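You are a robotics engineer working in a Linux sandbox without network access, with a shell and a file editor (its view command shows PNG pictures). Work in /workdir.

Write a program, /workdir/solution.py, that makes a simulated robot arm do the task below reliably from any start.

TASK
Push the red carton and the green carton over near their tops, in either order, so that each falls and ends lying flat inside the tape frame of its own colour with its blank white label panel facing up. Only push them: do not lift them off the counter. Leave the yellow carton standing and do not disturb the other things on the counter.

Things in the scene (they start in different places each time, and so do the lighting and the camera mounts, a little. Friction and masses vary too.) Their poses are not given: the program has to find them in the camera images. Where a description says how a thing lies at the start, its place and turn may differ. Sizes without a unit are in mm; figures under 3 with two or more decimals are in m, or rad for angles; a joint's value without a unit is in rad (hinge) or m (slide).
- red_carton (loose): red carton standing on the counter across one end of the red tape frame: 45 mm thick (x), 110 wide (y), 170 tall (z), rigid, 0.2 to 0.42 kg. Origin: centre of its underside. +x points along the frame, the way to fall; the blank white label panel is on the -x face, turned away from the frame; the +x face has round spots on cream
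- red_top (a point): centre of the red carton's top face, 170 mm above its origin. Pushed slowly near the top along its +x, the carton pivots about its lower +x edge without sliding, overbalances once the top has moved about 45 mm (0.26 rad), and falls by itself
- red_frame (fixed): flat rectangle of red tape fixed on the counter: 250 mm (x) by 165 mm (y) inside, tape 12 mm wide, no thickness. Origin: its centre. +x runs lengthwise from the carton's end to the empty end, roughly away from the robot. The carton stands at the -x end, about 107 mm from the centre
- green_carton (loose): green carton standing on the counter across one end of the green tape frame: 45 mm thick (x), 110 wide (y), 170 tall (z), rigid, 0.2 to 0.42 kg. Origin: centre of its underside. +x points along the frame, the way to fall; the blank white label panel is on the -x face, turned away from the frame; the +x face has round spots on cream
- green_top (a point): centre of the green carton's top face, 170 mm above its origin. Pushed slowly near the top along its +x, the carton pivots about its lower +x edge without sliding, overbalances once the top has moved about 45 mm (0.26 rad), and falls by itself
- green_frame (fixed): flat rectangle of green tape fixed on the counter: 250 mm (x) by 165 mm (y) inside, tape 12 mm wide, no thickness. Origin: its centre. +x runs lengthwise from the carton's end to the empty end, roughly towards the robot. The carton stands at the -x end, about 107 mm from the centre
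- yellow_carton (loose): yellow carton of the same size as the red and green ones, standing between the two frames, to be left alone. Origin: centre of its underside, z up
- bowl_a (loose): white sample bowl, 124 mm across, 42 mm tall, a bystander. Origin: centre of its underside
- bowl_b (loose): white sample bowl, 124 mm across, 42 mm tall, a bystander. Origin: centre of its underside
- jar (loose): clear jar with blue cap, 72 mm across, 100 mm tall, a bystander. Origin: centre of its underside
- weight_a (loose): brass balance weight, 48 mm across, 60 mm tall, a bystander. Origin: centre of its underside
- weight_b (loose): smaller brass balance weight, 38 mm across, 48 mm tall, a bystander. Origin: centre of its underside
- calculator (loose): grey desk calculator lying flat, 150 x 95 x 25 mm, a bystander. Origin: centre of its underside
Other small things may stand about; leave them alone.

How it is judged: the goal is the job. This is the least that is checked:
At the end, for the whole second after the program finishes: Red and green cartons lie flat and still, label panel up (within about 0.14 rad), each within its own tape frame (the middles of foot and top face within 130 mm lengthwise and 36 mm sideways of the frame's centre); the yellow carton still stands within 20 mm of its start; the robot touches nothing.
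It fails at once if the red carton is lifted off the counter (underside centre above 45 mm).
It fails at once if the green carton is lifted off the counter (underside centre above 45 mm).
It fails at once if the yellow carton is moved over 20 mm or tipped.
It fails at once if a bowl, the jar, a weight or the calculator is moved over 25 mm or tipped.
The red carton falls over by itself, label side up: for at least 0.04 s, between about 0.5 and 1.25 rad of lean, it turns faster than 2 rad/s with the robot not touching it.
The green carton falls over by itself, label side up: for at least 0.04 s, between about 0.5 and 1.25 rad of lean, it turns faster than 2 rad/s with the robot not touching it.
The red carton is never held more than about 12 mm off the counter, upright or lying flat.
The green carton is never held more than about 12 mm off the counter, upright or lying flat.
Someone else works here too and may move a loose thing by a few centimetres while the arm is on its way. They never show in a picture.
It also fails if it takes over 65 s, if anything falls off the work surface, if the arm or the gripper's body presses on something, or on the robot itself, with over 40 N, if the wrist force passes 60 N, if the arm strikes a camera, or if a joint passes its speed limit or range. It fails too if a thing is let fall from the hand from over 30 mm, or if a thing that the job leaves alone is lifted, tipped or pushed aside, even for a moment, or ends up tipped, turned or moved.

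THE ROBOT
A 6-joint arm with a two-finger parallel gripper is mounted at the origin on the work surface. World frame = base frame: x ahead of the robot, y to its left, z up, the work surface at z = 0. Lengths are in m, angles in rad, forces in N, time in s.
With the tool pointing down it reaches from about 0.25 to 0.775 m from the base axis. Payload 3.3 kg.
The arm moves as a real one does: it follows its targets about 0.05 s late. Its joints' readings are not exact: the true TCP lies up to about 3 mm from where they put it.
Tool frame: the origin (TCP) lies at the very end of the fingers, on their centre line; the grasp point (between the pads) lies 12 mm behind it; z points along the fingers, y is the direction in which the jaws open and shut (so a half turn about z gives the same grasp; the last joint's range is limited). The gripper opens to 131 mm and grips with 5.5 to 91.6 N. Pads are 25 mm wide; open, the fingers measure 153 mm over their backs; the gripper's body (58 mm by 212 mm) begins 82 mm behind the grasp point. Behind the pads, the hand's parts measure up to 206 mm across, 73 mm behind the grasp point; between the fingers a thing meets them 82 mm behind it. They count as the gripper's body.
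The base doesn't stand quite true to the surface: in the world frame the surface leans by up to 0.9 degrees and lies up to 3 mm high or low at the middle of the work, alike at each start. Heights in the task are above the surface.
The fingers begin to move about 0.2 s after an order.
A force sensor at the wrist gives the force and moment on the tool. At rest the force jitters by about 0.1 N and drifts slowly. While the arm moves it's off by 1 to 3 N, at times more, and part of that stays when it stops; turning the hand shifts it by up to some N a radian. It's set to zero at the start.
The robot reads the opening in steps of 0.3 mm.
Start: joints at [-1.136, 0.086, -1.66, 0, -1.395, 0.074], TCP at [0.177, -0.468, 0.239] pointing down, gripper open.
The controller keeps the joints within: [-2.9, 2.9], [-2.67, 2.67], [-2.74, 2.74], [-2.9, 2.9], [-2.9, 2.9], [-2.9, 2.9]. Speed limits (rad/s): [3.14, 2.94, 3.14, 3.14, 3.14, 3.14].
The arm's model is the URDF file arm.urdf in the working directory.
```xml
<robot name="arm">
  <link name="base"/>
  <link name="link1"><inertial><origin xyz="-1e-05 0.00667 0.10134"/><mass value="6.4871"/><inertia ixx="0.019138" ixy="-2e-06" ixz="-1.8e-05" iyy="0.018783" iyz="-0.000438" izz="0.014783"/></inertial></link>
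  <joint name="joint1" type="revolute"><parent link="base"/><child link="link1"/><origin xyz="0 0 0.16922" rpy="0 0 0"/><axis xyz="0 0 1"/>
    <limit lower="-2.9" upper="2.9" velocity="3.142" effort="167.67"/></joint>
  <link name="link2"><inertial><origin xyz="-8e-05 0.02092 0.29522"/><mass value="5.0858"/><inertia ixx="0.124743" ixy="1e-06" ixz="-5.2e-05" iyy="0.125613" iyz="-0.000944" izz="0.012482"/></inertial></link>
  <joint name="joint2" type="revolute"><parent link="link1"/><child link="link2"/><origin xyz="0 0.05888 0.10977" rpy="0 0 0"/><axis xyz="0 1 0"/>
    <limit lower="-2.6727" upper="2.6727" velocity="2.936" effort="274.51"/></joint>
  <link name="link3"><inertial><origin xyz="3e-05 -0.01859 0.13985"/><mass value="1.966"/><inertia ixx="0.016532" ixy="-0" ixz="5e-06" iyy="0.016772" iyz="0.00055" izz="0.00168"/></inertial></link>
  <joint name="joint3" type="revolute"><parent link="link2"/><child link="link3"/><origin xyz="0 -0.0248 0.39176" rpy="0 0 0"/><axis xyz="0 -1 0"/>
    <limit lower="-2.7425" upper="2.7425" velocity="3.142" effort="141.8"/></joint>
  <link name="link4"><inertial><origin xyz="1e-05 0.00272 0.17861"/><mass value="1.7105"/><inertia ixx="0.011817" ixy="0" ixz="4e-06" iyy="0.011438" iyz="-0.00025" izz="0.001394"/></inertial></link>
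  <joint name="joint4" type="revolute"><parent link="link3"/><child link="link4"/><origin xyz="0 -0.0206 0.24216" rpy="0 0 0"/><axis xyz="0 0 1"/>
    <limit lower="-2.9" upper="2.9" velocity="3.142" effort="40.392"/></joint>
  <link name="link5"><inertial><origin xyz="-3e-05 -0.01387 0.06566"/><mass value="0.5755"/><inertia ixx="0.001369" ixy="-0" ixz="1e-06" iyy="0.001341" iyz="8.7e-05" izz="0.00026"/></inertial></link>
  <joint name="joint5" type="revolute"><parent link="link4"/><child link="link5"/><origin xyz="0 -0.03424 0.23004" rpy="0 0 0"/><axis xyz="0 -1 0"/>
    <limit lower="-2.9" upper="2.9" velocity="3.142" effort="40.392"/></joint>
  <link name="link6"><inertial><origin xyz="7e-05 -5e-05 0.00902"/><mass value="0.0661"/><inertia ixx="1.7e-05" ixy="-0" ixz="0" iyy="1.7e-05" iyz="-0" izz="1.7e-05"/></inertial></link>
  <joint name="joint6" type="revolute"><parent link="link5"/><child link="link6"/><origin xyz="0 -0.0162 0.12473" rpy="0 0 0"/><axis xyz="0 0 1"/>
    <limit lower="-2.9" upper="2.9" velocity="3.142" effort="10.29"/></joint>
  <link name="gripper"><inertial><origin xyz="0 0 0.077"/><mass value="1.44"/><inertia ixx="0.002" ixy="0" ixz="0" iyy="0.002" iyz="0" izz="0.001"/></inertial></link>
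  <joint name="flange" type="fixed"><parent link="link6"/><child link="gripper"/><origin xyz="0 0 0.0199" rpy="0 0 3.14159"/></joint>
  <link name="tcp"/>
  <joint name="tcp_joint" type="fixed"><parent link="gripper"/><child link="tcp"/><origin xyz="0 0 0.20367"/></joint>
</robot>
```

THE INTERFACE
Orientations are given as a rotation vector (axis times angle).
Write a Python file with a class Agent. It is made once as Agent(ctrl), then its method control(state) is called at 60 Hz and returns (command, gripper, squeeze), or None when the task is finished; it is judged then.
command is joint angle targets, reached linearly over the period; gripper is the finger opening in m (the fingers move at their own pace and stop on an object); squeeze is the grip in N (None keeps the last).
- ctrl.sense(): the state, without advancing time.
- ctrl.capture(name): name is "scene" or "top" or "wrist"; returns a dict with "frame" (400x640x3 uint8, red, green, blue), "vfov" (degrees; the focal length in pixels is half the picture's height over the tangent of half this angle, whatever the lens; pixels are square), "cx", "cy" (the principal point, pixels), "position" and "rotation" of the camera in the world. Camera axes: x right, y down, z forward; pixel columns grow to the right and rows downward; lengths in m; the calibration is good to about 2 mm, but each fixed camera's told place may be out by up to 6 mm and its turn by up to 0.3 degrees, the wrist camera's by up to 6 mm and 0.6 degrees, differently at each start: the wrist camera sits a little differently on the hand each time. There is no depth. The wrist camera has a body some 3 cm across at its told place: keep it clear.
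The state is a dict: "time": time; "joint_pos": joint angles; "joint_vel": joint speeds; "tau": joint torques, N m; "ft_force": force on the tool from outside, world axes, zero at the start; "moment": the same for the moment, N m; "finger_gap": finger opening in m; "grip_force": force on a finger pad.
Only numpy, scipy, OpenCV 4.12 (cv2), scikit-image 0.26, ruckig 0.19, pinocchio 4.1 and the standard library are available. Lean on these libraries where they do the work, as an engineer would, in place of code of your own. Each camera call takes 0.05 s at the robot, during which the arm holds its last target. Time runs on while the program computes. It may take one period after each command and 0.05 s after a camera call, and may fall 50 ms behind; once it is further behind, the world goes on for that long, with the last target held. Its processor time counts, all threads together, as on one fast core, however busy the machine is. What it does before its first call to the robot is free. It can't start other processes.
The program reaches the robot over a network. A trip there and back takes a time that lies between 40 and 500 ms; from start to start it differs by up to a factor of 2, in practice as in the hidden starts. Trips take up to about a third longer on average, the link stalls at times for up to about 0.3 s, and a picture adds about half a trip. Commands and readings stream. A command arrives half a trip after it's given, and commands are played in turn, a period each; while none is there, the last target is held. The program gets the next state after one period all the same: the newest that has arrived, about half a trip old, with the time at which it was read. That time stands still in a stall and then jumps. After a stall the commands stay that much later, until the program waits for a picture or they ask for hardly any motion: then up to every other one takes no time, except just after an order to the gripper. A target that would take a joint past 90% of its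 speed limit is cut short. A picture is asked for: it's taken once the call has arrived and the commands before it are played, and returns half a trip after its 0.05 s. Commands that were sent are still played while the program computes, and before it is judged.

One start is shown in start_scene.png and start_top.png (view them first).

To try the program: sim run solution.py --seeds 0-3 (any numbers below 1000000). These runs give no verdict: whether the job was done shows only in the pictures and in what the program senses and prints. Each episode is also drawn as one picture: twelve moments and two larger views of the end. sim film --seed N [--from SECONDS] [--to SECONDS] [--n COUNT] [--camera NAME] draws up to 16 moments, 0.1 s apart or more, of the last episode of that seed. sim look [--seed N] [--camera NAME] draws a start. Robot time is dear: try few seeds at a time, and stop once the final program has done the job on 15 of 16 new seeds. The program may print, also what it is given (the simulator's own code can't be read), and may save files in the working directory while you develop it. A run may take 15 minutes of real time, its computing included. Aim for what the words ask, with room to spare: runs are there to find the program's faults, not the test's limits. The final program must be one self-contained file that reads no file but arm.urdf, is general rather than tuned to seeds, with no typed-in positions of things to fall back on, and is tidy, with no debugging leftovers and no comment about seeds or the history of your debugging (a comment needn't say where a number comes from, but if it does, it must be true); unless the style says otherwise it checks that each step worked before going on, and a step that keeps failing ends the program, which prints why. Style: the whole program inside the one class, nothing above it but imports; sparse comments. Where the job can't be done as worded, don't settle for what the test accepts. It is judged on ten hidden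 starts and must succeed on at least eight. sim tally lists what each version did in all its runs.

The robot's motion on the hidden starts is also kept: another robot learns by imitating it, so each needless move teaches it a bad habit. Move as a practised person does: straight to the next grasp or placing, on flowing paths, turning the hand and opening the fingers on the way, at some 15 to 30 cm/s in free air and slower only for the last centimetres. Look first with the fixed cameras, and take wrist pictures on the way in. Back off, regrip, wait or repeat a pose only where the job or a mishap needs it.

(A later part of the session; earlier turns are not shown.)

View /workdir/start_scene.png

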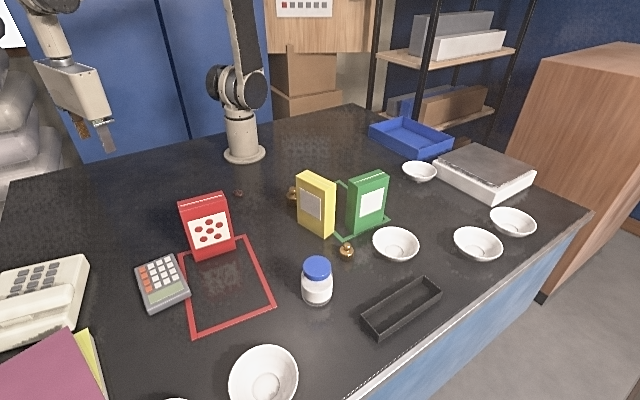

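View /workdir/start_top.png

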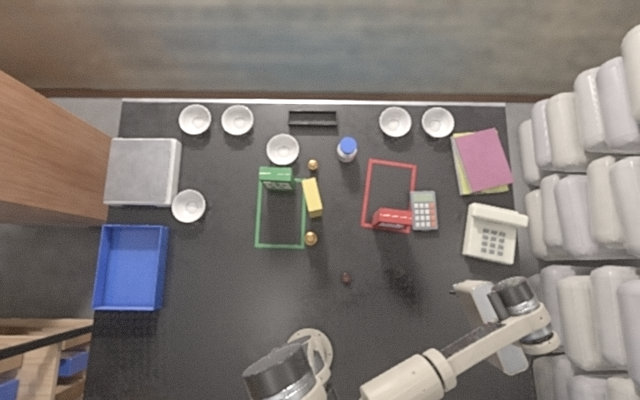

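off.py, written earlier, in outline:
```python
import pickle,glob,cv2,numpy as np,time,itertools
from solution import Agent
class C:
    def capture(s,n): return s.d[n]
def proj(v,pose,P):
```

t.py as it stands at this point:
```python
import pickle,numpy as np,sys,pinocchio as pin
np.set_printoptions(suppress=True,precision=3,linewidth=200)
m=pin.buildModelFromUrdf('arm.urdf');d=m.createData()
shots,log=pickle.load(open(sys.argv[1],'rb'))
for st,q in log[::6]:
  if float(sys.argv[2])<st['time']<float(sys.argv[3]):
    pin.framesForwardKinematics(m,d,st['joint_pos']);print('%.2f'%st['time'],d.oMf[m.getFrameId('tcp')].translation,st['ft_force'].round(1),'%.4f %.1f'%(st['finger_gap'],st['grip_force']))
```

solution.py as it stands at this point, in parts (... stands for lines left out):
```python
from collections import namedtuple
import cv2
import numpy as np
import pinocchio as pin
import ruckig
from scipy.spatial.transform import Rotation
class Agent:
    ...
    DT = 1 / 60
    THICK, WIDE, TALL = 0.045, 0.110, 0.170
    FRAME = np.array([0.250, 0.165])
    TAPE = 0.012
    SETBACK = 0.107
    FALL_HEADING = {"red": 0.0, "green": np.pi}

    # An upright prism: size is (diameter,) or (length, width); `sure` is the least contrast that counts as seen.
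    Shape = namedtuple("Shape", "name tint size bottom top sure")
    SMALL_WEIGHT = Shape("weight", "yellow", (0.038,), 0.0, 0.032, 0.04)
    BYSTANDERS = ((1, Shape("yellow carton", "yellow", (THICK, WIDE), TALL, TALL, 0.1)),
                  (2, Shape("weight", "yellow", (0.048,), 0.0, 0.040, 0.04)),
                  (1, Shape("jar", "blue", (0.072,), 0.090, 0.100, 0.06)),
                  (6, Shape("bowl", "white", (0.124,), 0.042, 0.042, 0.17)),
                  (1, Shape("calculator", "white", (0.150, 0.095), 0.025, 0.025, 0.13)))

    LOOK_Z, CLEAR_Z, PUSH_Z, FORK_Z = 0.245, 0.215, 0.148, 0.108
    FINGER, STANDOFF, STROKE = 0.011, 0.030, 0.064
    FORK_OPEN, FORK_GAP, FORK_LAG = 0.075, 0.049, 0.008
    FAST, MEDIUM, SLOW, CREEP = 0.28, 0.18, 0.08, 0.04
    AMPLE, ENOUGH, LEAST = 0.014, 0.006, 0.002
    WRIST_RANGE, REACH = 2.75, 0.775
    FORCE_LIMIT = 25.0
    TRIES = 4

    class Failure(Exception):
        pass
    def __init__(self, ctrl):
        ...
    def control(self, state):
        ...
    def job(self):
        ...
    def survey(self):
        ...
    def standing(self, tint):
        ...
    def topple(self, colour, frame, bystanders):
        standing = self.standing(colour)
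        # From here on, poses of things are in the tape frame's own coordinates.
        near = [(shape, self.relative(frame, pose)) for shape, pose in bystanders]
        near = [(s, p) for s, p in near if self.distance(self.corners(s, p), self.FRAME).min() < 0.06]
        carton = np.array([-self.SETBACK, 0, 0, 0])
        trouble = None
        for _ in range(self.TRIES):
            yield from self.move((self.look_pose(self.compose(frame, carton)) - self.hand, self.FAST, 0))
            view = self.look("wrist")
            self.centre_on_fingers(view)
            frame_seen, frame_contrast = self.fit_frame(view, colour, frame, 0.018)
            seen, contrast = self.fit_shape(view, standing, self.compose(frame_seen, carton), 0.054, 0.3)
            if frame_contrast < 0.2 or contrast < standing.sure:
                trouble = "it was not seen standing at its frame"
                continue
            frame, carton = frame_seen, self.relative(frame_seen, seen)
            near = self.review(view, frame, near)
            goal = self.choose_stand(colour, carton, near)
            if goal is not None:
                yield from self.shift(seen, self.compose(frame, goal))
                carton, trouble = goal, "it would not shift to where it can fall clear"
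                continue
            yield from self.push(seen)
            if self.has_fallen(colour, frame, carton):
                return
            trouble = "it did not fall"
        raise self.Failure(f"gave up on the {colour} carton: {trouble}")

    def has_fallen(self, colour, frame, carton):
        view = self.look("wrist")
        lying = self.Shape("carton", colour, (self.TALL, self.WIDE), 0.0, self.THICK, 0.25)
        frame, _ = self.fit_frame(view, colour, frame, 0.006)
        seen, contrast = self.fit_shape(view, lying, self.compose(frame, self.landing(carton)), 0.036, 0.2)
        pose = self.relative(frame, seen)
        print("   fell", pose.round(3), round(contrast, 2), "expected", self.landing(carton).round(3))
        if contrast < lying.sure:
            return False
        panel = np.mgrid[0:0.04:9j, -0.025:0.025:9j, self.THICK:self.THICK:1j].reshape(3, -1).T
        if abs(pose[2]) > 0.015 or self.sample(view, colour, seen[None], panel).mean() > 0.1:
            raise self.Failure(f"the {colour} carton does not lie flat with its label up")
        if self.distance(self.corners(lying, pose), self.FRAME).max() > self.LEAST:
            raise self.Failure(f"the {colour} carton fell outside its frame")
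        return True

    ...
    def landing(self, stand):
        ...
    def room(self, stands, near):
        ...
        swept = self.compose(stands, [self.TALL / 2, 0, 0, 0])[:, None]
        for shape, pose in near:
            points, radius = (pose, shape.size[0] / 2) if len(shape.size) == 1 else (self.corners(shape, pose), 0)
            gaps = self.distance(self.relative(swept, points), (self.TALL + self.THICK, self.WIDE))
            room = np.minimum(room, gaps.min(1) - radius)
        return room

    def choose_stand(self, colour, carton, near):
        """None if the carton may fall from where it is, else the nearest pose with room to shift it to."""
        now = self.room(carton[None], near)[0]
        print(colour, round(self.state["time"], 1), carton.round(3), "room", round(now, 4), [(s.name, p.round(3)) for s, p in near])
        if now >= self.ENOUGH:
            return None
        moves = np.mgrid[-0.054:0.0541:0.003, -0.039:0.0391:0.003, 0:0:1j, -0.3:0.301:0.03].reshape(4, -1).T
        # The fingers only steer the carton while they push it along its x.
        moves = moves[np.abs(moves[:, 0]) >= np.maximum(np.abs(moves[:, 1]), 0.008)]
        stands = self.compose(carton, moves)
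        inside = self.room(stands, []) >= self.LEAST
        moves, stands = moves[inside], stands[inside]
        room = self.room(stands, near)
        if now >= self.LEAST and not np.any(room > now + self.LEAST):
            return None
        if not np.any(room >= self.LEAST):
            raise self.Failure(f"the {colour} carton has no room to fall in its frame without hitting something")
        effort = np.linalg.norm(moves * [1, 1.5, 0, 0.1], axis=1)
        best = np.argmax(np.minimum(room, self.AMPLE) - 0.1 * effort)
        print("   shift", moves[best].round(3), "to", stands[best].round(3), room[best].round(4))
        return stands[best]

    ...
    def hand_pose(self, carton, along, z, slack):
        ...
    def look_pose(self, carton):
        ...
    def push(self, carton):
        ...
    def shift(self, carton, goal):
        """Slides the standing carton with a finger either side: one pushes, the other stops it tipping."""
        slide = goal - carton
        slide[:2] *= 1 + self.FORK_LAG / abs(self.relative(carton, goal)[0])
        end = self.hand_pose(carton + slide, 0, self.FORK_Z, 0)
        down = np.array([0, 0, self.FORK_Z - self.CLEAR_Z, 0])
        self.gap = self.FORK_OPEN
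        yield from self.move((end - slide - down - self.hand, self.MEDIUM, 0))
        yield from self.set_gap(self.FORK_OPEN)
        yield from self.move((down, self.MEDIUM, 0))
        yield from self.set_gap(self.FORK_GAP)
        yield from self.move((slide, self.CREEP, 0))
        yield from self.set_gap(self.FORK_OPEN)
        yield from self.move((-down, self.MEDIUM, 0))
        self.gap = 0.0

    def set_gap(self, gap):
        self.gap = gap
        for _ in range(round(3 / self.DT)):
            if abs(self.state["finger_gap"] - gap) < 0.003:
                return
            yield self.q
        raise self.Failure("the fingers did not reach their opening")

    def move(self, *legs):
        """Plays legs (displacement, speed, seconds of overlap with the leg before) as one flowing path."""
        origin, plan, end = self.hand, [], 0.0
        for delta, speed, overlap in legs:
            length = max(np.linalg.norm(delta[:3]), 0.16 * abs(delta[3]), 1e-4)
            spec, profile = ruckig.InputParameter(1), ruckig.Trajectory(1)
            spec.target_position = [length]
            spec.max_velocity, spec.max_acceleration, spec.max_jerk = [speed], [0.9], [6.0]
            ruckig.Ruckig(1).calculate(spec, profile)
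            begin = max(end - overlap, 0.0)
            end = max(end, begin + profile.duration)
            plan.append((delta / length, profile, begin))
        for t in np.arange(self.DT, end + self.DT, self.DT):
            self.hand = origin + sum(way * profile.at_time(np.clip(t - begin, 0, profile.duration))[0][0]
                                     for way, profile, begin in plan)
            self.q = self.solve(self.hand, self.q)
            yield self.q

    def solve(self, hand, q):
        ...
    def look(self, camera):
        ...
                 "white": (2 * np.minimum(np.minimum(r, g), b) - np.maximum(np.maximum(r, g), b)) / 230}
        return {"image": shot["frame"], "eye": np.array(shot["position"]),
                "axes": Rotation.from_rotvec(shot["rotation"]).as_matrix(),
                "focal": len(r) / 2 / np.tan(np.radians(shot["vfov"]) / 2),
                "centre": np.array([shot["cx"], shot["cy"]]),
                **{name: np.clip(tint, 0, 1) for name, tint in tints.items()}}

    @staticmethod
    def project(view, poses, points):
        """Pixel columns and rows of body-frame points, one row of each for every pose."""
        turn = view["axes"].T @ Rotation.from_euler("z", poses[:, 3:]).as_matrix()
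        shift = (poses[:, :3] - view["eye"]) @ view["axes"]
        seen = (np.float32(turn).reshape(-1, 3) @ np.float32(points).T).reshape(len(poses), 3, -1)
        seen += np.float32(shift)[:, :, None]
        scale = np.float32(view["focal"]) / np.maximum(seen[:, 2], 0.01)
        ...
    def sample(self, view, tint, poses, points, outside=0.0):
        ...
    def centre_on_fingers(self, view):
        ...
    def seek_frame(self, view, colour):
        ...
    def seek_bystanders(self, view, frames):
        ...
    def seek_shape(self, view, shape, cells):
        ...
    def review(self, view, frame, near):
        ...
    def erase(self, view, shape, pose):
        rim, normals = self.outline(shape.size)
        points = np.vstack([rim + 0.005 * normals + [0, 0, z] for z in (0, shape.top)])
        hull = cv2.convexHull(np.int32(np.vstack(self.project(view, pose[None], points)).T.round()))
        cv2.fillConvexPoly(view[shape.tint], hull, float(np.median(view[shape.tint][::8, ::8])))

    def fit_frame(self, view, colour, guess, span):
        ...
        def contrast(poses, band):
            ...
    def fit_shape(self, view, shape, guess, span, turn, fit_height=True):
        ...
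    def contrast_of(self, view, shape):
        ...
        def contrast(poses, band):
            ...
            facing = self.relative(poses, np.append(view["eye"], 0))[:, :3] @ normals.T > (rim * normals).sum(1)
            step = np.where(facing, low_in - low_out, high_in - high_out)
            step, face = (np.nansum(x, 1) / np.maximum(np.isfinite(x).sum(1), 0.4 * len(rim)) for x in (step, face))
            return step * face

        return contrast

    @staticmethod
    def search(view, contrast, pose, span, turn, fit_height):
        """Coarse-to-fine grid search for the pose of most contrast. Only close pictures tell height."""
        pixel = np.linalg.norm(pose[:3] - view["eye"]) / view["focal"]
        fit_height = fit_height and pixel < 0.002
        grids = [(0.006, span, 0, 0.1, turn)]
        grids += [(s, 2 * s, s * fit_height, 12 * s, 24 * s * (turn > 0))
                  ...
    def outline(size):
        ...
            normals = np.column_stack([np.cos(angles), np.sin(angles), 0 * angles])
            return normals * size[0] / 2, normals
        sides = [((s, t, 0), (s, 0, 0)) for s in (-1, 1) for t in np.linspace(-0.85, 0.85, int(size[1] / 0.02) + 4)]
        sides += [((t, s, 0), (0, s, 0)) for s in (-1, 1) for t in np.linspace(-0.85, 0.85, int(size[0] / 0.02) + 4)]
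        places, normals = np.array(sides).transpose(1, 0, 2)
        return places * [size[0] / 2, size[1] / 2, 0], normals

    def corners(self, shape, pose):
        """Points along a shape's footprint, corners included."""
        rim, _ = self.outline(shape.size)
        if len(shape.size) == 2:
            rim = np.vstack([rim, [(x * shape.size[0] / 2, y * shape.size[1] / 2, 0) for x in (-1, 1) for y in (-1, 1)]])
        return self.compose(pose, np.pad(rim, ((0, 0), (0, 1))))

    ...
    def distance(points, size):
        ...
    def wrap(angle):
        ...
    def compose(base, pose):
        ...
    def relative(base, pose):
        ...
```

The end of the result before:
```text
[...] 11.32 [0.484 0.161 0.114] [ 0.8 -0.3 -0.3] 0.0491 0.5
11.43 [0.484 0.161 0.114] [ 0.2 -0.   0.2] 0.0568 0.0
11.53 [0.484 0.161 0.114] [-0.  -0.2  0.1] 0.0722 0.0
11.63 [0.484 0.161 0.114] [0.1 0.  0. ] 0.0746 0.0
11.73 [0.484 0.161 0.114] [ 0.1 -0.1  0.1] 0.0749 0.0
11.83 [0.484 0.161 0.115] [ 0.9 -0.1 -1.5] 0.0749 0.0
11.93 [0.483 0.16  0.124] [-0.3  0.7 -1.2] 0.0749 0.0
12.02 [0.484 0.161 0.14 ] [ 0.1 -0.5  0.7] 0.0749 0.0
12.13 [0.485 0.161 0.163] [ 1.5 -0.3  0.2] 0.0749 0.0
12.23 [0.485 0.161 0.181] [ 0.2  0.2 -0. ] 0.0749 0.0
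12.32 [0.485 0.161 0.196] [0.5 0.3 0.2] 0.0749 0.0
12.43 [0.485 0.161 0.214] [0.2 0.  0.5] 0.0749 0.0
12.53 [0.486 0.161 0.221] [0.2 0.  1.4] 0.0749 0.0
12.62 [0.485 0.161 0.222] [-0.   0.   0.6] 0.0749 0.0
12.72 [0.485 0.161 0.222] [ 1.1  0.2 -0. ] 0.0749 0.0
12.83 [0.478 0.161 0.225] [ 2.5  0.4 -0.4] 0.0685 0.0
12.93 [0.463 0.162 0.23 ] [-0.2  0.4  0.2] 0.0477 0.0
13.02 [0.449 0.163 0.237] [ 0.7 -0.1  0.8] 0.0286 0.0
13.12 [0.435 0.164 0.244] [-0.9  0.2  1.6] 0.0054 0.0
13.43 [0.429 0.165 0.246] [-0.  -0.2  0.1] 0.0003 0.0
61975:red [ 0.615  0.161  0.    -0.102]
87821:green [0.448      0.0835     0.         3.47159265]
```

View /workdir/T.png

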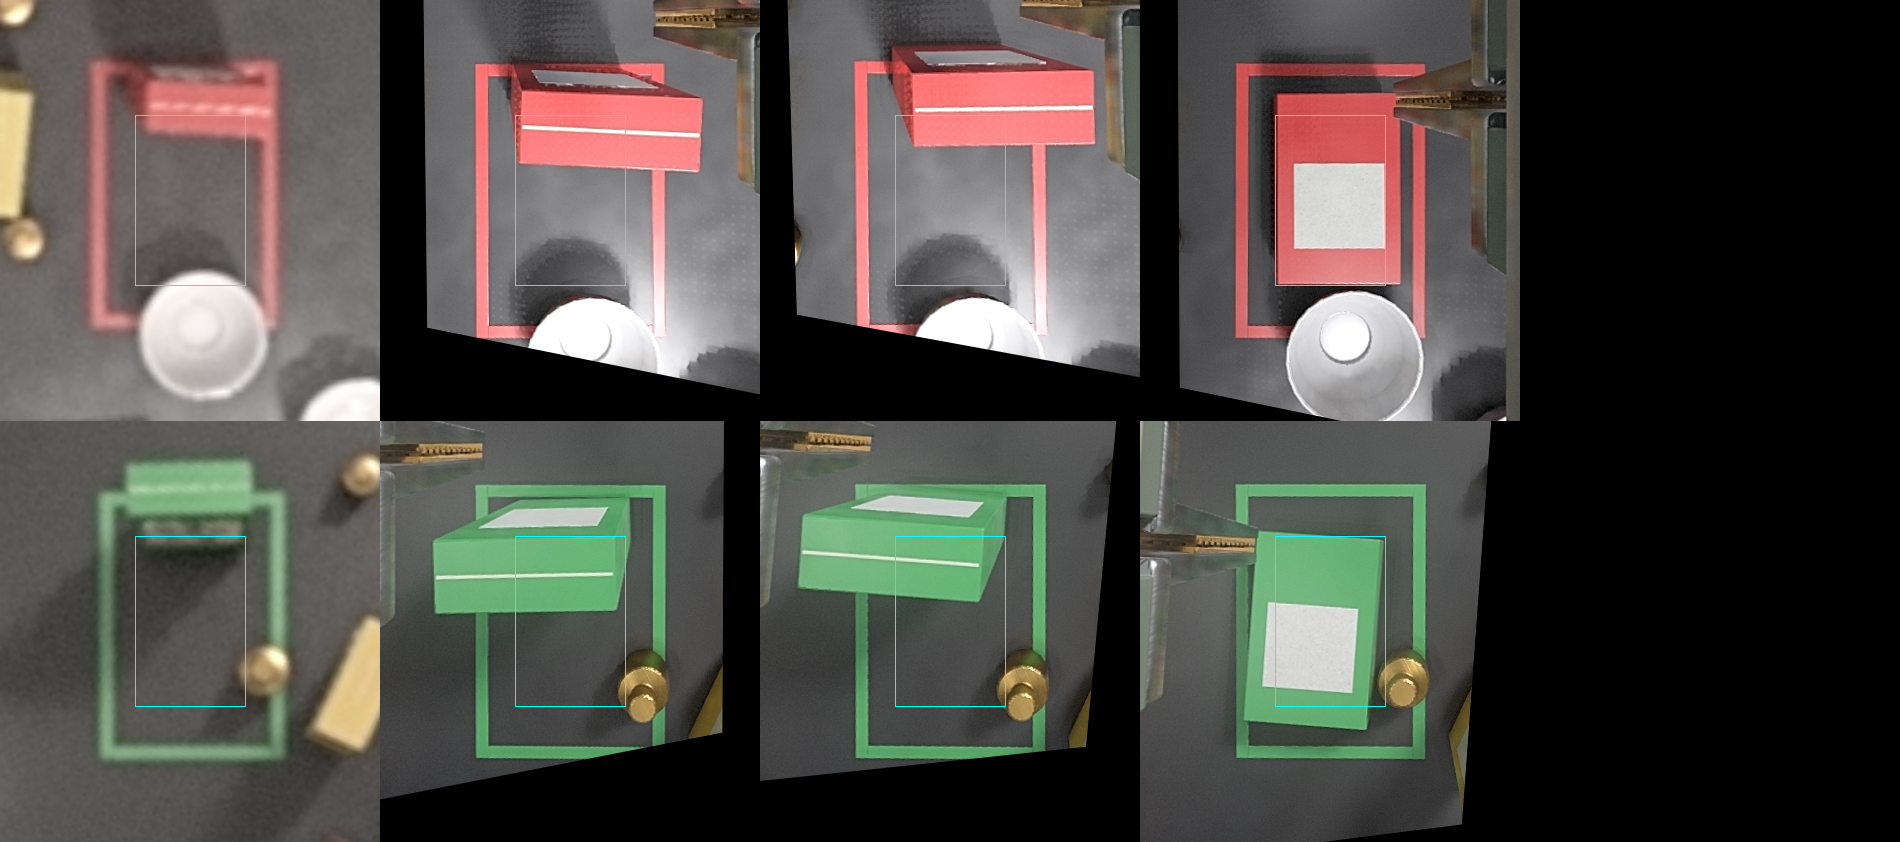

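```bash
cd /workdir; cat > t.py <<'E'
from off import *
c=C();a=Agent(c);L=[]
def norm(v):
    r,g,b=cv2.split(v['image'].astype(np.float32));v['brass']=np.clip((np.minimum(r,g)-b)/(np.maximum(r,g)+40)/.4,0,1)
for f in sorted(glob.glob('d/r*.pk')):
  shots,log=pickle.load(open(f,'rb'));c.d={'top':shots[0][2]};F,B=a.survey();top=a.look('top');norm(top)
  for nm,t,d in shots:
    if nm!='wrist':continue
    c.d={'w':d};v=a.look('w');norm(v);col=min(F,key=lambda k:np.linalg.norm(F[k][:2]-v['eye'][:2]));fr,_=a.fit_frame(v,col,F[col],.018)
    for s,p in B:
      r=a.relative(F[col],p);g=a.compose(fr,r);u=proj(v,g,np.array([[0,0,.02]]))[0]
      if s.name=='weight' and 40<u[0]<600 and 30<u[1]<300 and abs(r[1])<.13:
        out=[];im=v['image'].copy()
        for tint in('yellow','brass'):
          for D,H,colr in((.048,.03,(0,255,255)),(.038,.024,(255,0,255))):
            sh=a.Shape('w',tint,(D,),0,H,0);q,k=a.fit_shape(v,sh,g,.042,0,False);out.append('%s %.2f'%((1000*(a.relative(fr,q)-r)[:2]).round(),k))
            if tint=='brass':
              for z in(0,H):
                for x,y in proj(v,q,a.outline((D,))[0]+[0,0,z]):cv2.circle(im,(int(x),int(y)),0,colr)
        q,k=a.fit_shape(top,a.Shape('w','brass',(.048,),0,.03,0),p,.012,0,False)
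        print(f,r[:2].round(3),out,'top',(1000*(a.relative(F[col],q)-r)[:2]).round(),round(k,2))
        L.append(cv2.resize(cv2.getRectSubPix(im,(120,120),tuple(map(float,u))),None,fx=3,fy=3))
L+=[L[0]*0]*(-len(L)%5)
cv2.imwrite('T.png',np.vstack([np.hstack(L[i:i+5]) for i in range(0,len(L),5)])[...,::-1])
E
python3 t.py
```

View /workdir/T.png

```text
d/r002.pk [0.045 0.079] ['[ 8. -5.] 0.18', '[20. -4.] 0.21', '[ 7. -5.] 0.34', '[17. -2.] 0.20'] top [-3.  2.] 0.1
d/r002.pk [0.045 0.079] ['[ 8. -4.] 0.23', '[14. -0.] 0.22', '[ 9. -4.] 0.36', '[12.  2.] 0.22'] top [-3.  2.] 0.1
d/r010.pk [0.011 0.104] ['[5. 3.] 0.17', '[15.  3.] 0.18', '[5. 2.] 0.34', '[17.  5.] 0.21'] top [-5. -1.] 0.1
d/r010.pk [0.011 0.104] ['[3. 2.] 0.21', '[ 7. -3.] 0.19', '[4. 2.] 0.40', '[ 6. -4.] 0.22'] top [-5. -1.] 0.1
d/r012.pk [ 0.09  -0.015] ['[14. -1.] 0.15', '[22. -7.] 0.31', '[16. -1.] 0.26', '[20. -8.] 0.31'] top [13.  3.] 0.09
d/r87821.pk [0.045 0.079] ['[ 8. -5.] 0.20', '[18. -5.] 0.23', '[ 7. -6.] 0.34', '[22. -7.] 0.19'] top [-3.  2.] 0.1
d/r87821.pk [0.045 0.079] ['[ 8. -5.] 0.21', '[17. -5.] 0.23', '[ 8. -5.] 0.36', '[16. -2.] 0.20'] top [-3.  2.] 0.1
d/r87821.pk [0.045 0.079] ['[ 6. -5.] 0.22', '[11. -1.] 0.23', '[ 7. -5.] 0.34', '[10. -0.] 0.22'] top [-3.  2.] 0.1
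```

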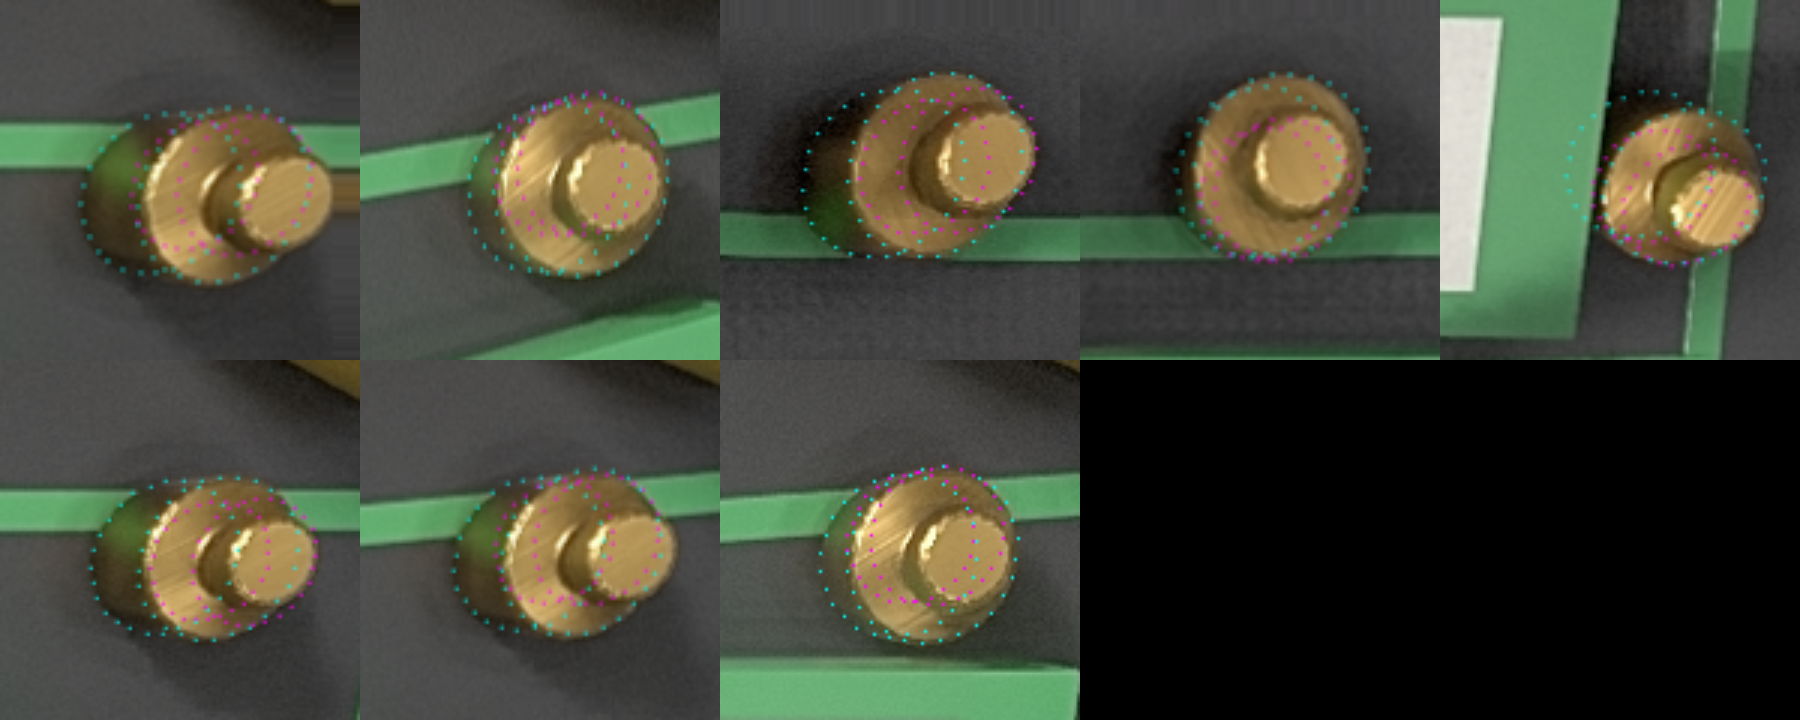

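```bash
cd /workdir; python3 - <<'E'
s=open('t.py').read()
s=s.replace("(.048,.03,","(.048,.034,").replace("(.038,.024,","(.038,.027,").replace("(D,),0,H,0)","(D,),H,H,0)")
s=s.replace("q,k=a.fit_shape(top,a.Shape('w','brass',(.048,),0,.03,0),p,.012,0,False)","tt=[a.fit_shape(top,a.Shape('w',t,(D,),.036,.036,0),p,.012,0,False) for t in('yellow','white','lum') for D in(.048,.04)]")
s=s.replace("(1000*(a.relative(F[col],q)-r)[:2]).round(),round(k,2))","*['%s %.2f'%((1000*(a.relative(F[col],q)-r)[:2]).round(),k) for q,k in tt])").replace("v['brass']=","v['lum']=np.clip((r-b+r-70)/200,0,1);v['brass']=")
open('t.py','w').write(s)
E
python3 t.py
```

```text
d/r002.pk [0.045 0.079] ['[ 6. -5.] 0.25', '[ 4. -2.] 0.14', '[ 4. -5.] 0.28', '[-13.  -4.] 0.20'] top [-1. -0.] 0.11 [-5.  2.] 0.11 [ 3. -4.] 0.02 [-1.  1.] 0.04 [ 2. -3.] 0.42 [-3.  1.] 0.50
d/r002.pk [0.045 0.079] ['[ 7. -4.] 0.31', '[ 3. -4.] 0.19', '[ 6. -4.] 0.35', '[13.  1.] 0.22'] top [-1. -0.] 0.11 [-5.  2.] 0.11 [ 3. -4.] 0.02 [-1.  1.] 0.04 [ 2. -3.] 0.42 [-3.  1.] 0.50
d/r010.pk [0.011 0.104] ['[3. 2.] 0.23', '[14.  4.] 0.10', '[2. 2.] 0.31', '[-11.  -1.] 0.19'] top [2. 0.] 0.07 [-1.  1.] 0.08 [-11. -16.] 0.00 [-1. 11.] 0.00 [3. 4.] 0.30 [0. 6.] 0.36
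d/r010.pk [0.011 0.104] ['[2. 1.] 0.25', '[-2. -2.] 0.16', '[1. 1.] 0.41', '[ 5. -4.] 0.19'] top [2. 0.] 0.07 [-1.  1.] 0.08 [-11. -16.] 0.00 [-1. 11.] 0.00 [3. 4.] 0.30 [0. 6.] 0.36
d/r012.pk [ 0.09  -0.015] ['[12.  1.] 0.30', '[11.  1.] 0.22', '[11.  1.] 0.36', '[23. -8.] 0.29'] top [-0.  0.] 0.09 [-4. -1.] 0.10 [-7. 11.] 0.03 [-3.  3.] 0.06 [0. 1.] 0.45 [-3. -0.] 0.54
d/r87821.pk [0.045 0.079] ['[ 7. -6.] 0.27', '[ 4. -2.] 0.15', '[ 3. -5.] 0.29', '[21. -8.] 0.22'] top [-1. -0.] 0.11 [-5.  2.] 0.11 [ 3. -4.] 0.02 [-1.  1.] 0.04 [ 2. -3.] 0.42 [-3.  1.] 0.50
d/r87821.pk [0.045 0.079] ['[ 7. -5.] 0.28', '[ 3. -4.] 0.14', '[ 4. -4.] 0.28', '[17. -6.] 0.24'] top [-1. -0.] 0.11 [-5.  2.] 0.11 [ 3. -4.] 0.02 [-1.  1.] 0.04 [ 2. -3.] 0.42 [-3.  1.] 0.50
d/r87821.pk [0.045 0.079] ['[ 5. -5.] 0.29', '[ 1. -4.] 0.19', '[ 4. -5.] 0.33', '[9. 0.] 0.21'] top [-1. -0.] 0.11 [-5.  2.] 0.11 [ 3. -4.] 0.02 [-1.  1.] 0.04 [ 2. -3.] 0.42 [-3.  1.] 0.50
```

```bash
cd /workdir; python3 - <<'E'
s=open('solution.py').read()
def R(a,b):
    global s
    assert a in s,a
    s=s.replace(a,b)
R("(0.038,), 0.0, 0.032, 0.04)","(0.038,), 0.027, 0.027, 0.04)");R("(0.048,), 0.0, 0.040, 0.04)","(0.048,), 0.034, 0.034, 0.04)")
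R("0.025, 0.025, 0.13)","0.025, 0.025, 0.09)");R("0.100, 0.06)","0.100, 0.05)");R("0.014, 0.006, 0.002","0.014, 0.007, 0.002")
R("for z in (0, shape.top)])","for z in (0, shape.top)])")
a=s.index('    def room(');b=s.index('    def choose_stand')
s=s[:a]+'''    def clearance(self, poses, size, near):
        """For a rectangle at each pose, the gap to the nearest bystander."""
        gap = np.full(len(poses), np.inf)
        for shape, pose in near:
            points, radius = (pose, shape.size[0] / 2) if len(shape.size) == 1 else (self.footprint(shape.size, pose), 0)
            gap = np.minimum(gap, self.distance(self.relative(poses[:, None], points), size).min(1) - radius)
        return gap

    def overhang(self, lands):
        """For the lying carton at each pose, how far it reaches past the tape's inner edge."""
        corners = [(x * self.TALL / 2, y * self.WIDE / 2, 0, 0) for x in (-1, 1) for y in (-1, 1)]
        return self.distance(self.compose(lands[:, None], corners), self.FRAME).max(1)

    def room(self, stands, near):
        lands = self.landing(stands)
        # Touching the tape harms nothing, so the tape gets the smaller share of a tight space.
        return np.minimum(self.LEAST - self.overhang(lands), self.clearance(lands, (self.TALL, self.WIDE), near))

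'''+s[b:]
R('''        inside = self.room(stands, []) >= self.LEAST
        moves, stands = moves[inside], stands[inside]
        room = self.room(stands, near)
''','''        inside = self.overhang(self.landing(stands)) <= 0
        moves, stands = moves[inside], stands[inside]
        room = np.minimum(self.room(stands, near), self.clearance(stands, (self.THICK, self.WIDE), near))
''')
R("self.corners(s, p)","self.footprint(s.size, p)")
a=s.index('    def corners(');b=s.index('    @staticmethod\n    def distance')
s=s[:a]+'''    def footprint(self, size, pose):
        """Points along an outline, corners included."""
        rim, _ = self.outline(size)
        if len(size) == 2:
            rim = np.vstack([rim, [(x * size[0] / 2, y * size[1] / 2, 0) for x in (-1, 1) for y in (-1, 1)]])
        return self.compose(pose, np.pad(rim, ((0, 0), (0, 1))))

'''+s[b:]
a=s.index('        if contrast < lying.sure');b=s.index('            raise self.Failure(f"the {colour} carton fell outside')
s=s[:a]+'''        panel = np.mgrid[0:0.04:9j, -0.025:0.025:9j, self.THICK:self.THICK:1j].reshape(3, -1).T
        label_up = self.sample(view, colour, seen[None], panel).mean() < 0.1
        if contrast < lying.sure or abs(pose[2]) > 0.015 or not label_up:
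            return False
        if self.overhang(pose[None])[0] > self.LEAST:
'''+s[b:]
R('trouble = "it did not fall"','trouble = "it did not fall flat with its label up"')
R('trouble = "it was not seen standing at its frame"','trouble = trouble or "it was not seen standing at its frame"')
R('''self.FAST, 0))
            view''','''self.FAST, 0))
            yield from self.set_gap(0.0)
            view''')
a=s.index('        self.gap = self.FORK_OPEN\n');b=s.index('    def set_gap')
s=s[:a]+'''        self.gap = self.FORK_OPEN
        yield from self.move((end - slide - down - self.hand, self.MEDIUM, 0), (down, self.MEDIUM, 0.25))
        yield from self.set_gap(self.FORK_GAP)
        yield from self.move((slide, self.CREEP, 0))
        yield from self.set_gap(self.FORK_OPEN)
        for q in self.move((-down, self.MEDIUM, 0), (self.look_pose(goal) - self.hand + down, self.MEDIUM, 0.25)):
            if self.hand[2] > self.TALL + 0.015:
                self.gap = 0.0
            yield q

'''+s[b:]
R('''            length = max(np.linalg.norm(delta[:3]), 0.16 * abs(delta[3]), 1e-4)
''','''            length = max(np.linalg.norm(delta[:3]), 0.16 * abs(delta[3]))
            if length < 0.001:
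                continue
''')
R("        for t in np.arange(self.DT, end + self.DT, self.DT):","        for t in np.arange(0, end, self.DT) + self.DT:")
open('solution.py','w').write(s)
E
cat > go.sh <<'E'
cat ${P:-solution.py} wrap.txt $X > dbg.py
for s in "$@"; do sim run dbg.py --seeds $s | grep -v -e printed -e ' run$' -e '   pads' | sed 's/(forces smoothed.*limit)//; s/array//g'; done
E
sh go.sh 21-21 101-101 105-105 119-119 139-139 15-15 115-116 14-14
```

```text
seed 21: ran (22.23 s, 0.13 s of it while the program computed)
  peaks : {'wrist_N': 2.83, 'joint_speed': 0.29}
       review yellow carton (0.045, 0.11) 0.11 [-0.01   0.018  0.     0.046]
       review weight (0.048,) 0.23 [0.008 0.001 0.    0.   ]
       review weight (0.038,) 0.02 [-0.013  0.03   0.     0.   ]
    green 2.8 [-0.1    0.001 -0.007 -0.04 ] room -0.0182 [('yellow carton', ([-0.054, -0.104,  0.   , -1.154])), ('weight', ([ 0.098, -0.014,  0.   , -2.824])), ('weight', ([-0.167, -0.147,  0.   , -2.824]))]
       shift [-0.033  0.006  0.     0.03 ] to [-0.133  0.008 -0.007 -0.01 ] 0.0139
       review yellow carton (0.045, 0.11) 0.08 [-0.006  0.016  0.     0.184]
       review weight (0.048,) 0.26 [0.003 0.001 0.    0.   ]
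       review weight (0.038,) 0.03 [0.028 0.025 0.    0.   ]
    green 8.2 [-0.133  0.014 -0.004 -0.01 ] room 0.016 [('yellow carton', ([-0.054, -0.104,  0.   , -1.154])), ('weight', ([ 0.101, -0.014,  0.   , -2.824])), ('weight', ([-0.167, -0.147,  0.   , -2.824]))]
       fell [-0.031  0.011 -0.004 -0.004] 0.57 expected [-0.025  0.013 -0.004 -0.01 ]
       review yellow carton (0.045, 0.11) 0.14 [-0.049  0.021  0.    -0.07 ]
       review weight (0.038,) 0.17 [-0.003  0.003  0.     0.   ]
       review bowl (0.124,) 0.5 [-0.004  0.005  0.     0.   ]
    red 12.9 [-0.105 -0.005 -0.004  0.054] room 0.0047 [('yellow carton', ([ 0.018, -0.122,  0.   ,  1.97 ])), ('weight', ([ 0.129, -0.078,  0.   ,  0.3  ])), ('bowl', ([0.15 , 0.068, 0.   , 0.3  ]))]
       shift [-0.009  0.     0.     0.03 ] to [-0.114 -0.005 -0.004  0.084] 0.0152
       review yellow carton (0.045, 0.11) 0.17 [-0.043 -0.006  0.    -0.178]
       review weight (0.038,) 0.08 [ 0.    -0.001  0.     0.   ]
       review bowl (0.124,) 0.53 [-0.003  0.005  0.     0.   ]
    red 17.6 [-0.113 -0.008  0.003  0.072] room 0.0113 [('yellow carton', ([ 0.018, -0.122,  0.   ,  1.97 ])), ('weight', ([ 0.129, -0.078,  0.   ,  0.3  ])), ('bowl', ([0.147, 0.073, 0.   , 0.3  ]))]
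       fell [-0.004  0.004 -0.003  0.066] 0.52 expected [-0.006 -0.     0.003  0.072]
    Both cartons lie in their frames.
    d/r44919.pk
seed 21 drawn, picture: /workdir/pics/film_68_21.png
seed 101: ran (15.05 s, 0.08 s of it while the program computed)
  peaks : {'wrist_N': 2.76, 'joint_speed': 0.21}
       review yellow carton (0.045, 0.11) 0.48 [-0.011 -0.024  0.     0.018]
       review weight (0.038,) 0.02 [ 0.007 -0.032  0.     0.   ]
    red 2.0 [-0.101 -0.006 -0.007 -0.054] room -0.0187 [('yellow carton', ([0.03 , 0.066, 0.   , 1.116])), ('weight', ([ 0.158,  0.076,  0.   , -0.372]))]
       shift [-0.042 -0.021  0.     0.06 ] to [-0.144 -0.024 -0.007  0.006] 0.0028
       review yellow carton (0.045, 0.11) 0.24 [ 0.01  -0.008  0.    -0.066]
       review weight (0.048,) 0.0 [-0.048 -0.029  0.     0.   ]
    red 7.8 [-0.154 -0.028  0.001 -0.076] room -0.0127 [('yellow carton', ([0.03 , 0.066, 0.   , 1.116])), ('weight', ([ 0.158,  0.076,  0.   , -0.372]))]
       shift [0.009 0.003 0.    0.09 ] to [-0.145 -0.025  0.001  0.014] 0.0031
       review yellow carton (0.045, 0.11) 0.24 [ 0.012 -0.012  0.    -0.04 ]
       review weight (0.048,) 0.0 [-0.015 -0.037  0.     0.   ]
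    red 12.9 [-0.138 -0.027 -0.006 -0.044] room -0.006 [('yellow carton', ([0.03 , 0.066, 0.   , 1.116])), ('weight', ([ 0.158,  0.076,  0.   , -0.372]))]
    Stopped: the red carton has no room to fall in its frame without hitting something
    d/r69762.pk
seed 101 drawn, picture: /workdir/pics/film_69_101.png
seed 105: ran (17.46 s, 0.1 s of it while the program computed)
  peaks : {'wrist_N': 3.48, 'joint_speed': 0.28}
       review jar (0.072,) 0.33 [-0.001 -0.001  0.     0.   ]
    green 2.7 [-0.108  0.     0.002  0.006] room 0.0283 [('jar', ([-0.219, -0.075,  0.   , -3.178]))]
       fell [-0.    -0.001 -0.002 -0.   ] 0.78 expected [-0.001  0.001  0.002  0.006]
       review yellow carton (0.045, 0.11) 0.02 [-0.039  0.024  0.    -0.036]
       review weight (0.038,) 0.53 [ 0.002 -0.001  0.     0.   ]
       review bowl (0.124,) 0.55 [-0.     0.001  0.     0.   ]
    red 7.6 [-0.113 -0.002  0.001 -0.03 ] room -0.0109 [('yellow carton', ([-0.014, -0.166,  0.   ,  1.33 ])), ('weight', ([ 0.031, -0.096,  0.   , -0.006])), ('bowl', ([ 0.13 , -0.03 ,  0.   , -0.006]))]
       shift [-0.024 -0.003  0.     0.03 ] to [-0.137 -0.004  0.001 -0.   ] 0.0124
       review yellow carton (0.045, 0.11) 0.12 [-0.052  0.02   0.     0.024]
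       review weight (0.038,) 0.49 [-0.  0.  0.  0.]
       review bowl (0.124,) 0.63 [-0.001 -0.001  0.     0.   ]
    red 12.8 [-0.133  0.003 -0.008 -0.   ] room 0.0078 [('yellow carton', ([-0.014, -0.166,  0.   ,  1.33 ])), ('weight', ([ 0.03 , -0.096,  0.   , -0.006])), ('bowl', ([ 0.129, -0.031,  0.   , -0.006]))]
       fell [-0.025  0.001 -0.005 -0.006] 0.88 expected [-0.025  0.003 -0.008 -0.   ]
    Both cartons lie in their frames.
    d/r86626.pk
seed 105 drawn, picture: /workdir/pics/film_70_105.png
seed 119: ran (14.91 s, 0.09 s of it while the program computed)
  peaks : {'wrist_N': 4.72, 'joint_speed': 0.3}
       review yellow carton (0.045, 0.11) 0.19 [-0.014  0.017  0.     0.376]
       review weight (0.048,) 0.28 [0.004 0.001 0.    0.   ]
    green 2.7 [-0.104 -0.004 -0.005 -0.034] room 0.0194 [('yellow carton', ([ 0.003, -0.149,  0.   , -1.128])), ('weight', ([ 0.132, -0.103,  0.   , -2.758]))]
       fell [ 0.001 -0.007 -0.003 -0.034] 0.71 expected [ 0.004 -0.007 -0.005 -0.034]
       review yellow carton (0.045, 0.11) 0.28 [-0.024  0.028  0.    -0.094]
       review bowl (0.124,) 0.43 [-0.001  0.002  0.     0.   ]
    red 7.5 [-0.1   -0.005 -0.009 -0.034] room -0.0399 [('yellow carton', ([-0.04 , -0.155,  0.   ,  1.906])), ('bowl', ([0.101, 0.064, 0.   , 0.276]))]
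       shift [-0.045 -0.021  0.     0.03 ] to [-0.146 -0.025 -0.009 -0.004] 0.0026
       review yellow carton (0.045, 0.11) 0.24 [-0.034  0.021  0.    -0.112]
       review bowl (0.124,) 0.47 [0.001 0.001 0.    0.   ]
    red 13.1 [-0.148 -0.025 -0.008 -0.034] room -0.0018 [('yellow carton', ([-0.04 , -0.155,  0.   ,  1.906])), ('bowl', ([0.101, 0.064, 0.   , 0.276]))]
    Stopped: the red carton has no room to fall in its frame without hitting something
    d/r48236.pk
seed 119 drawn, picture: /workdir/pics/film_71_119.png
seed 139: ran (14.4 s, 0.09 s of it while the program computed)
  peaks : {'wrist_N': 1.92, 'joint_speed': 0.28}
       review calculator (0.15, 0.095) 0.01 [ 0.012 -0.038  0.    -0.088]
    green 2.4 [-0.113 -0.001  0.001  0.054] room 0.0205 [('calculator', ([-0.096,  0.187,  0.   , -2.744]))]
       fell [-0.001  0.002 -0.002  0.054] 0.76 expected [-0.006  0.005  0.001  0.054]
       review yellow carton (0.045, 0.11) 0.26 [-0.004  0.008  0.     0.018]
       review weight (0.038,) 0.45 [0.001 0.002 0.    0.   ]
       review bowl (0.124,) 0.47 [-0.002  0.002  0.     0.   ]
    red 7.4 [-0.103 -0.007 -0.004 -0.042] room -0.036 [('yellow carton', ([-0.025, -0.141,  0.   ,  1.9  ])), ('weight', ([ 0.061, -0.052,  0.   ,  0.33 ])), ('bowl', ([0.126, 0.045, 0.   , 0.33 ]))]
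       shift [-0.03  0.    0.    0.21] to [-0.133 -0.006 -0.004  0.168] 0.004
       review yellow carton (0.045, 0.11) 0.15 [-0.039  0.016  0.    -0.034]
       review weight (0.038,) 0.52 [-0.001  0.     0.     0.   ]
       review bowl (0.124,) 0.59 [-0.002  0.001  0.     0.   ]
    red 12.5 [-0.132 -0.003 -0.003  0.132] room -0.0007 [('yellow carton', ([-0.025, -0.141,  0.   ,  1.9  ])), ('weight', ([ 0.06 , -0.052,  0.   ,  0.33 ])), ('bowl', ([0.124, 0.046, 0.   , 0.33 ]))]
    Stopped: the red carton has no room to fall in its frame without hitting something
    d/r91873.pk
seed 139 drawn, picture: /workdir/pics/film_72_139.png
seed 15: ran (20.71 s, 0.12 s of it while the program computed)
  peaks : {'wrist_N': 4.51, 'joint_speed': 0.37}
       review yellow carton (0.045, 0.11) 0.05 [0.04  0.033 0.    0.006]
       review weight (0.038,) 0.06 [-0.022  0.01   0.     0.   ]
       review jar (0.072,) 0.24 [ 0.007 -0.001  0.     0.   ]
    green 3.0 [-0.112  0.011  0.007 -0.03 ] room 0.0193 [('yellow carton', ([ 0.025, -0.134,  0.   , -1.37 ])), ('weight', ([ 0.183, -0.113,  0.   , -3.016])), ('jar', ([-0.2  , -0.075,  0.   , -3.016]))]
       fell [-0.001  0.002 -0.003 -0.036] 0.57 expected [-0.005  0.008  0.007 -0.03 ]
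       review bowl (0.124,) 0.47 [ 0.    -0.002  0.     0.   ]
    red 8.6 [-0.101  0.005 -0.011  0.004] room 0.004 [('bowl', ([0.02 , 0.127, 0.   , 0.366]))]
       shift [-0.009 -0.003  0.    -0.06 ] to [-0.11   0.002 -0.011 -0.056] 0.0146
       review bowl (0.124,) 0.41 [0.001 0.001 0.    0.   ]
    red 16.1 [-0.107  0.001 -0.002 -0.032] room 0.0125 [('bowl', ([0.02 , 0.127, 0.   , 0.366]))]
       fell [ 0.003 -0.002 -0.004 -0.032] 0.58 expected [ 0.    -0.002 -0.002 -0.032]
    Both cartons lie in their frames.
    d/r92701.pk
seed 15 drawn, picture: /workdir/pics/film_73_15.png
seed 115: ran (11.31 s, 0.09 s of it while the program computed)
  peaks : {'wrist_N': 2.57, 'joint_speed': 0.25}
       review yellow carton (0.045, 0.11) 0.2 [-0.013 -0.019  0.     0.006]
       review weight (0.038,) 0.14 [-0.003 -0.014  0.     0.   ]
       review jar (0.072,) 0.0 [-0.079 -0.047  0.     0.   ]
    red 2.1 [-0.111 -0.006 -0.001  0.   ] room 0.0135 [('yellow carton', ([-0.019,  0.104,  0.   ,  1.184])), ('weight', ([ 0.1  ,  0.088,  0.   , -0.264])), ('jar', ([ 0.145, -0.062,  0.   , -0.264]))]
       fell [ 0.002 -0.005 -0.002  0.   ] 0.82 expected [-0.004 -0.006 -0.001  0.   ]
       review weight (0.048,) 0.36 [0.007 0.002 0.    0.   ]
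    green 6.7 [-0.107  0.003  0.006  0.036] room 0.0196 [('weight', ([-0.023,  0.144,  0.   , -3.07 ]))]
       fell [ 0.004  0.006 -0.004  0.036] 0.79 expected [0.    0.007 0.006 0.036]
    Both cartons lie in their frames.
    d/r33334.pk
seed 116: ran (16.13 s, 0.15 s of it while the program computed)
  peaks : {'wrist_N': 4.66, 'joint_speed': 0.24}
       review yellow carton (0.045, 0.11) 0.0 [ 0.033 -0.04   0.    -0.01 ]
       review weight (0.038,) 0.33 [ 0.001 -0.     0.     0.   ]
       review jar (0.072,) 0.0 [-0.08  -0.045  0.     0.   ]
    red 1.9 [-0.108 -0.004 -0.     0.018] room 0.0256 [('yellow carton', ([-0.017,  0.156,  0.   ,  1.524])), ('weight', ([ 0.161,  0.12 ,  0.   , -0.282])), ('jar', ([ 0.201, -0.009,  0.   , -0.282]))]
       fell [ 0.003 -0.003 -0.001  0.018] 0.83 expected [-0.001 -0.002 -0.     0.018]
       review yellow carton (0.045, 0.11) 0.55 [-0.026 -0.01   0.     0.012]
       review weight (0.048,) 0.16 [ 0.001 -0.002  0.     0.   ]
    green 6.6 [-0.103 -0.003  0.002  0.006] room -0.0013 [('yellow carton', ([-0.078,  0.127,  0.   , -1.282])), ('weight', ([ 0.081,  0.076,  0.   , -3.1  ]))]
       shift [-0.009 -0.003  0.    -0.06 ] to [-0.112 -0.006  0.002 -0.054] 0.0131
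       review yellow carton (0.045, 0.11) 0.61 [-0.001  0.001  0.    -0.024]
       review weight (0.048,) 0.15 [0. 0. 0. 0.]
    green 11.4 [-0.107 -0.006  0.    -0.048] room 0.012 [('yellow carton', ([-0.079,  0.127,  0.   , -1.306])), ('weight', ([ 0.081,  0.076,  0.   , -3.1  ]))]
       fell [ 0.002 -0.011 -0.004 -0.054] 0.43 expected [ 0.001 -0.011  0.    -0.048]
    Both cartons lie in their frames.
    d/r50179.pk
seed 115 drawn, picture: /workdir/pics/film_75_115.png
seed 116 drawn, picture: /workdir/pics/film_75_116.png
seed 14: ran (9.84 s, 0.1 s of it while the program computed)
  peaks : {'wrist_N': 4.05, 'joint_speed': 0.27}
    green 2.4 [-0.104  0.007  0.003 -0.04 ] room 0.023 []
       fell [ 0.003  0.002 -0.002 -0.046] 0.81 expected [ 0.004  0.003  0.003 -0.04 ]
       review jar (0.072,) 0.04 [-0.022 -0.014  0.     0.   ]
       review bowl (0.124,) 0.54 [ 0.    -0.001  0.     0.   ]
    red 8.0 [-0.107 -0.005 -0.005 -0.018] room -0.0419 [('jar', ([-0.031,  0.174,  0.   ,  0.06 ])), ('bowl', ([0.066, 0.067, 0.   , 0.06 ]))]
    Stopped: the red carton has no room to fall in its frame without hitting something
    d/r71432.pk
seed 14 drawn, picture: /workdir/pics/film_76_14.png
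```

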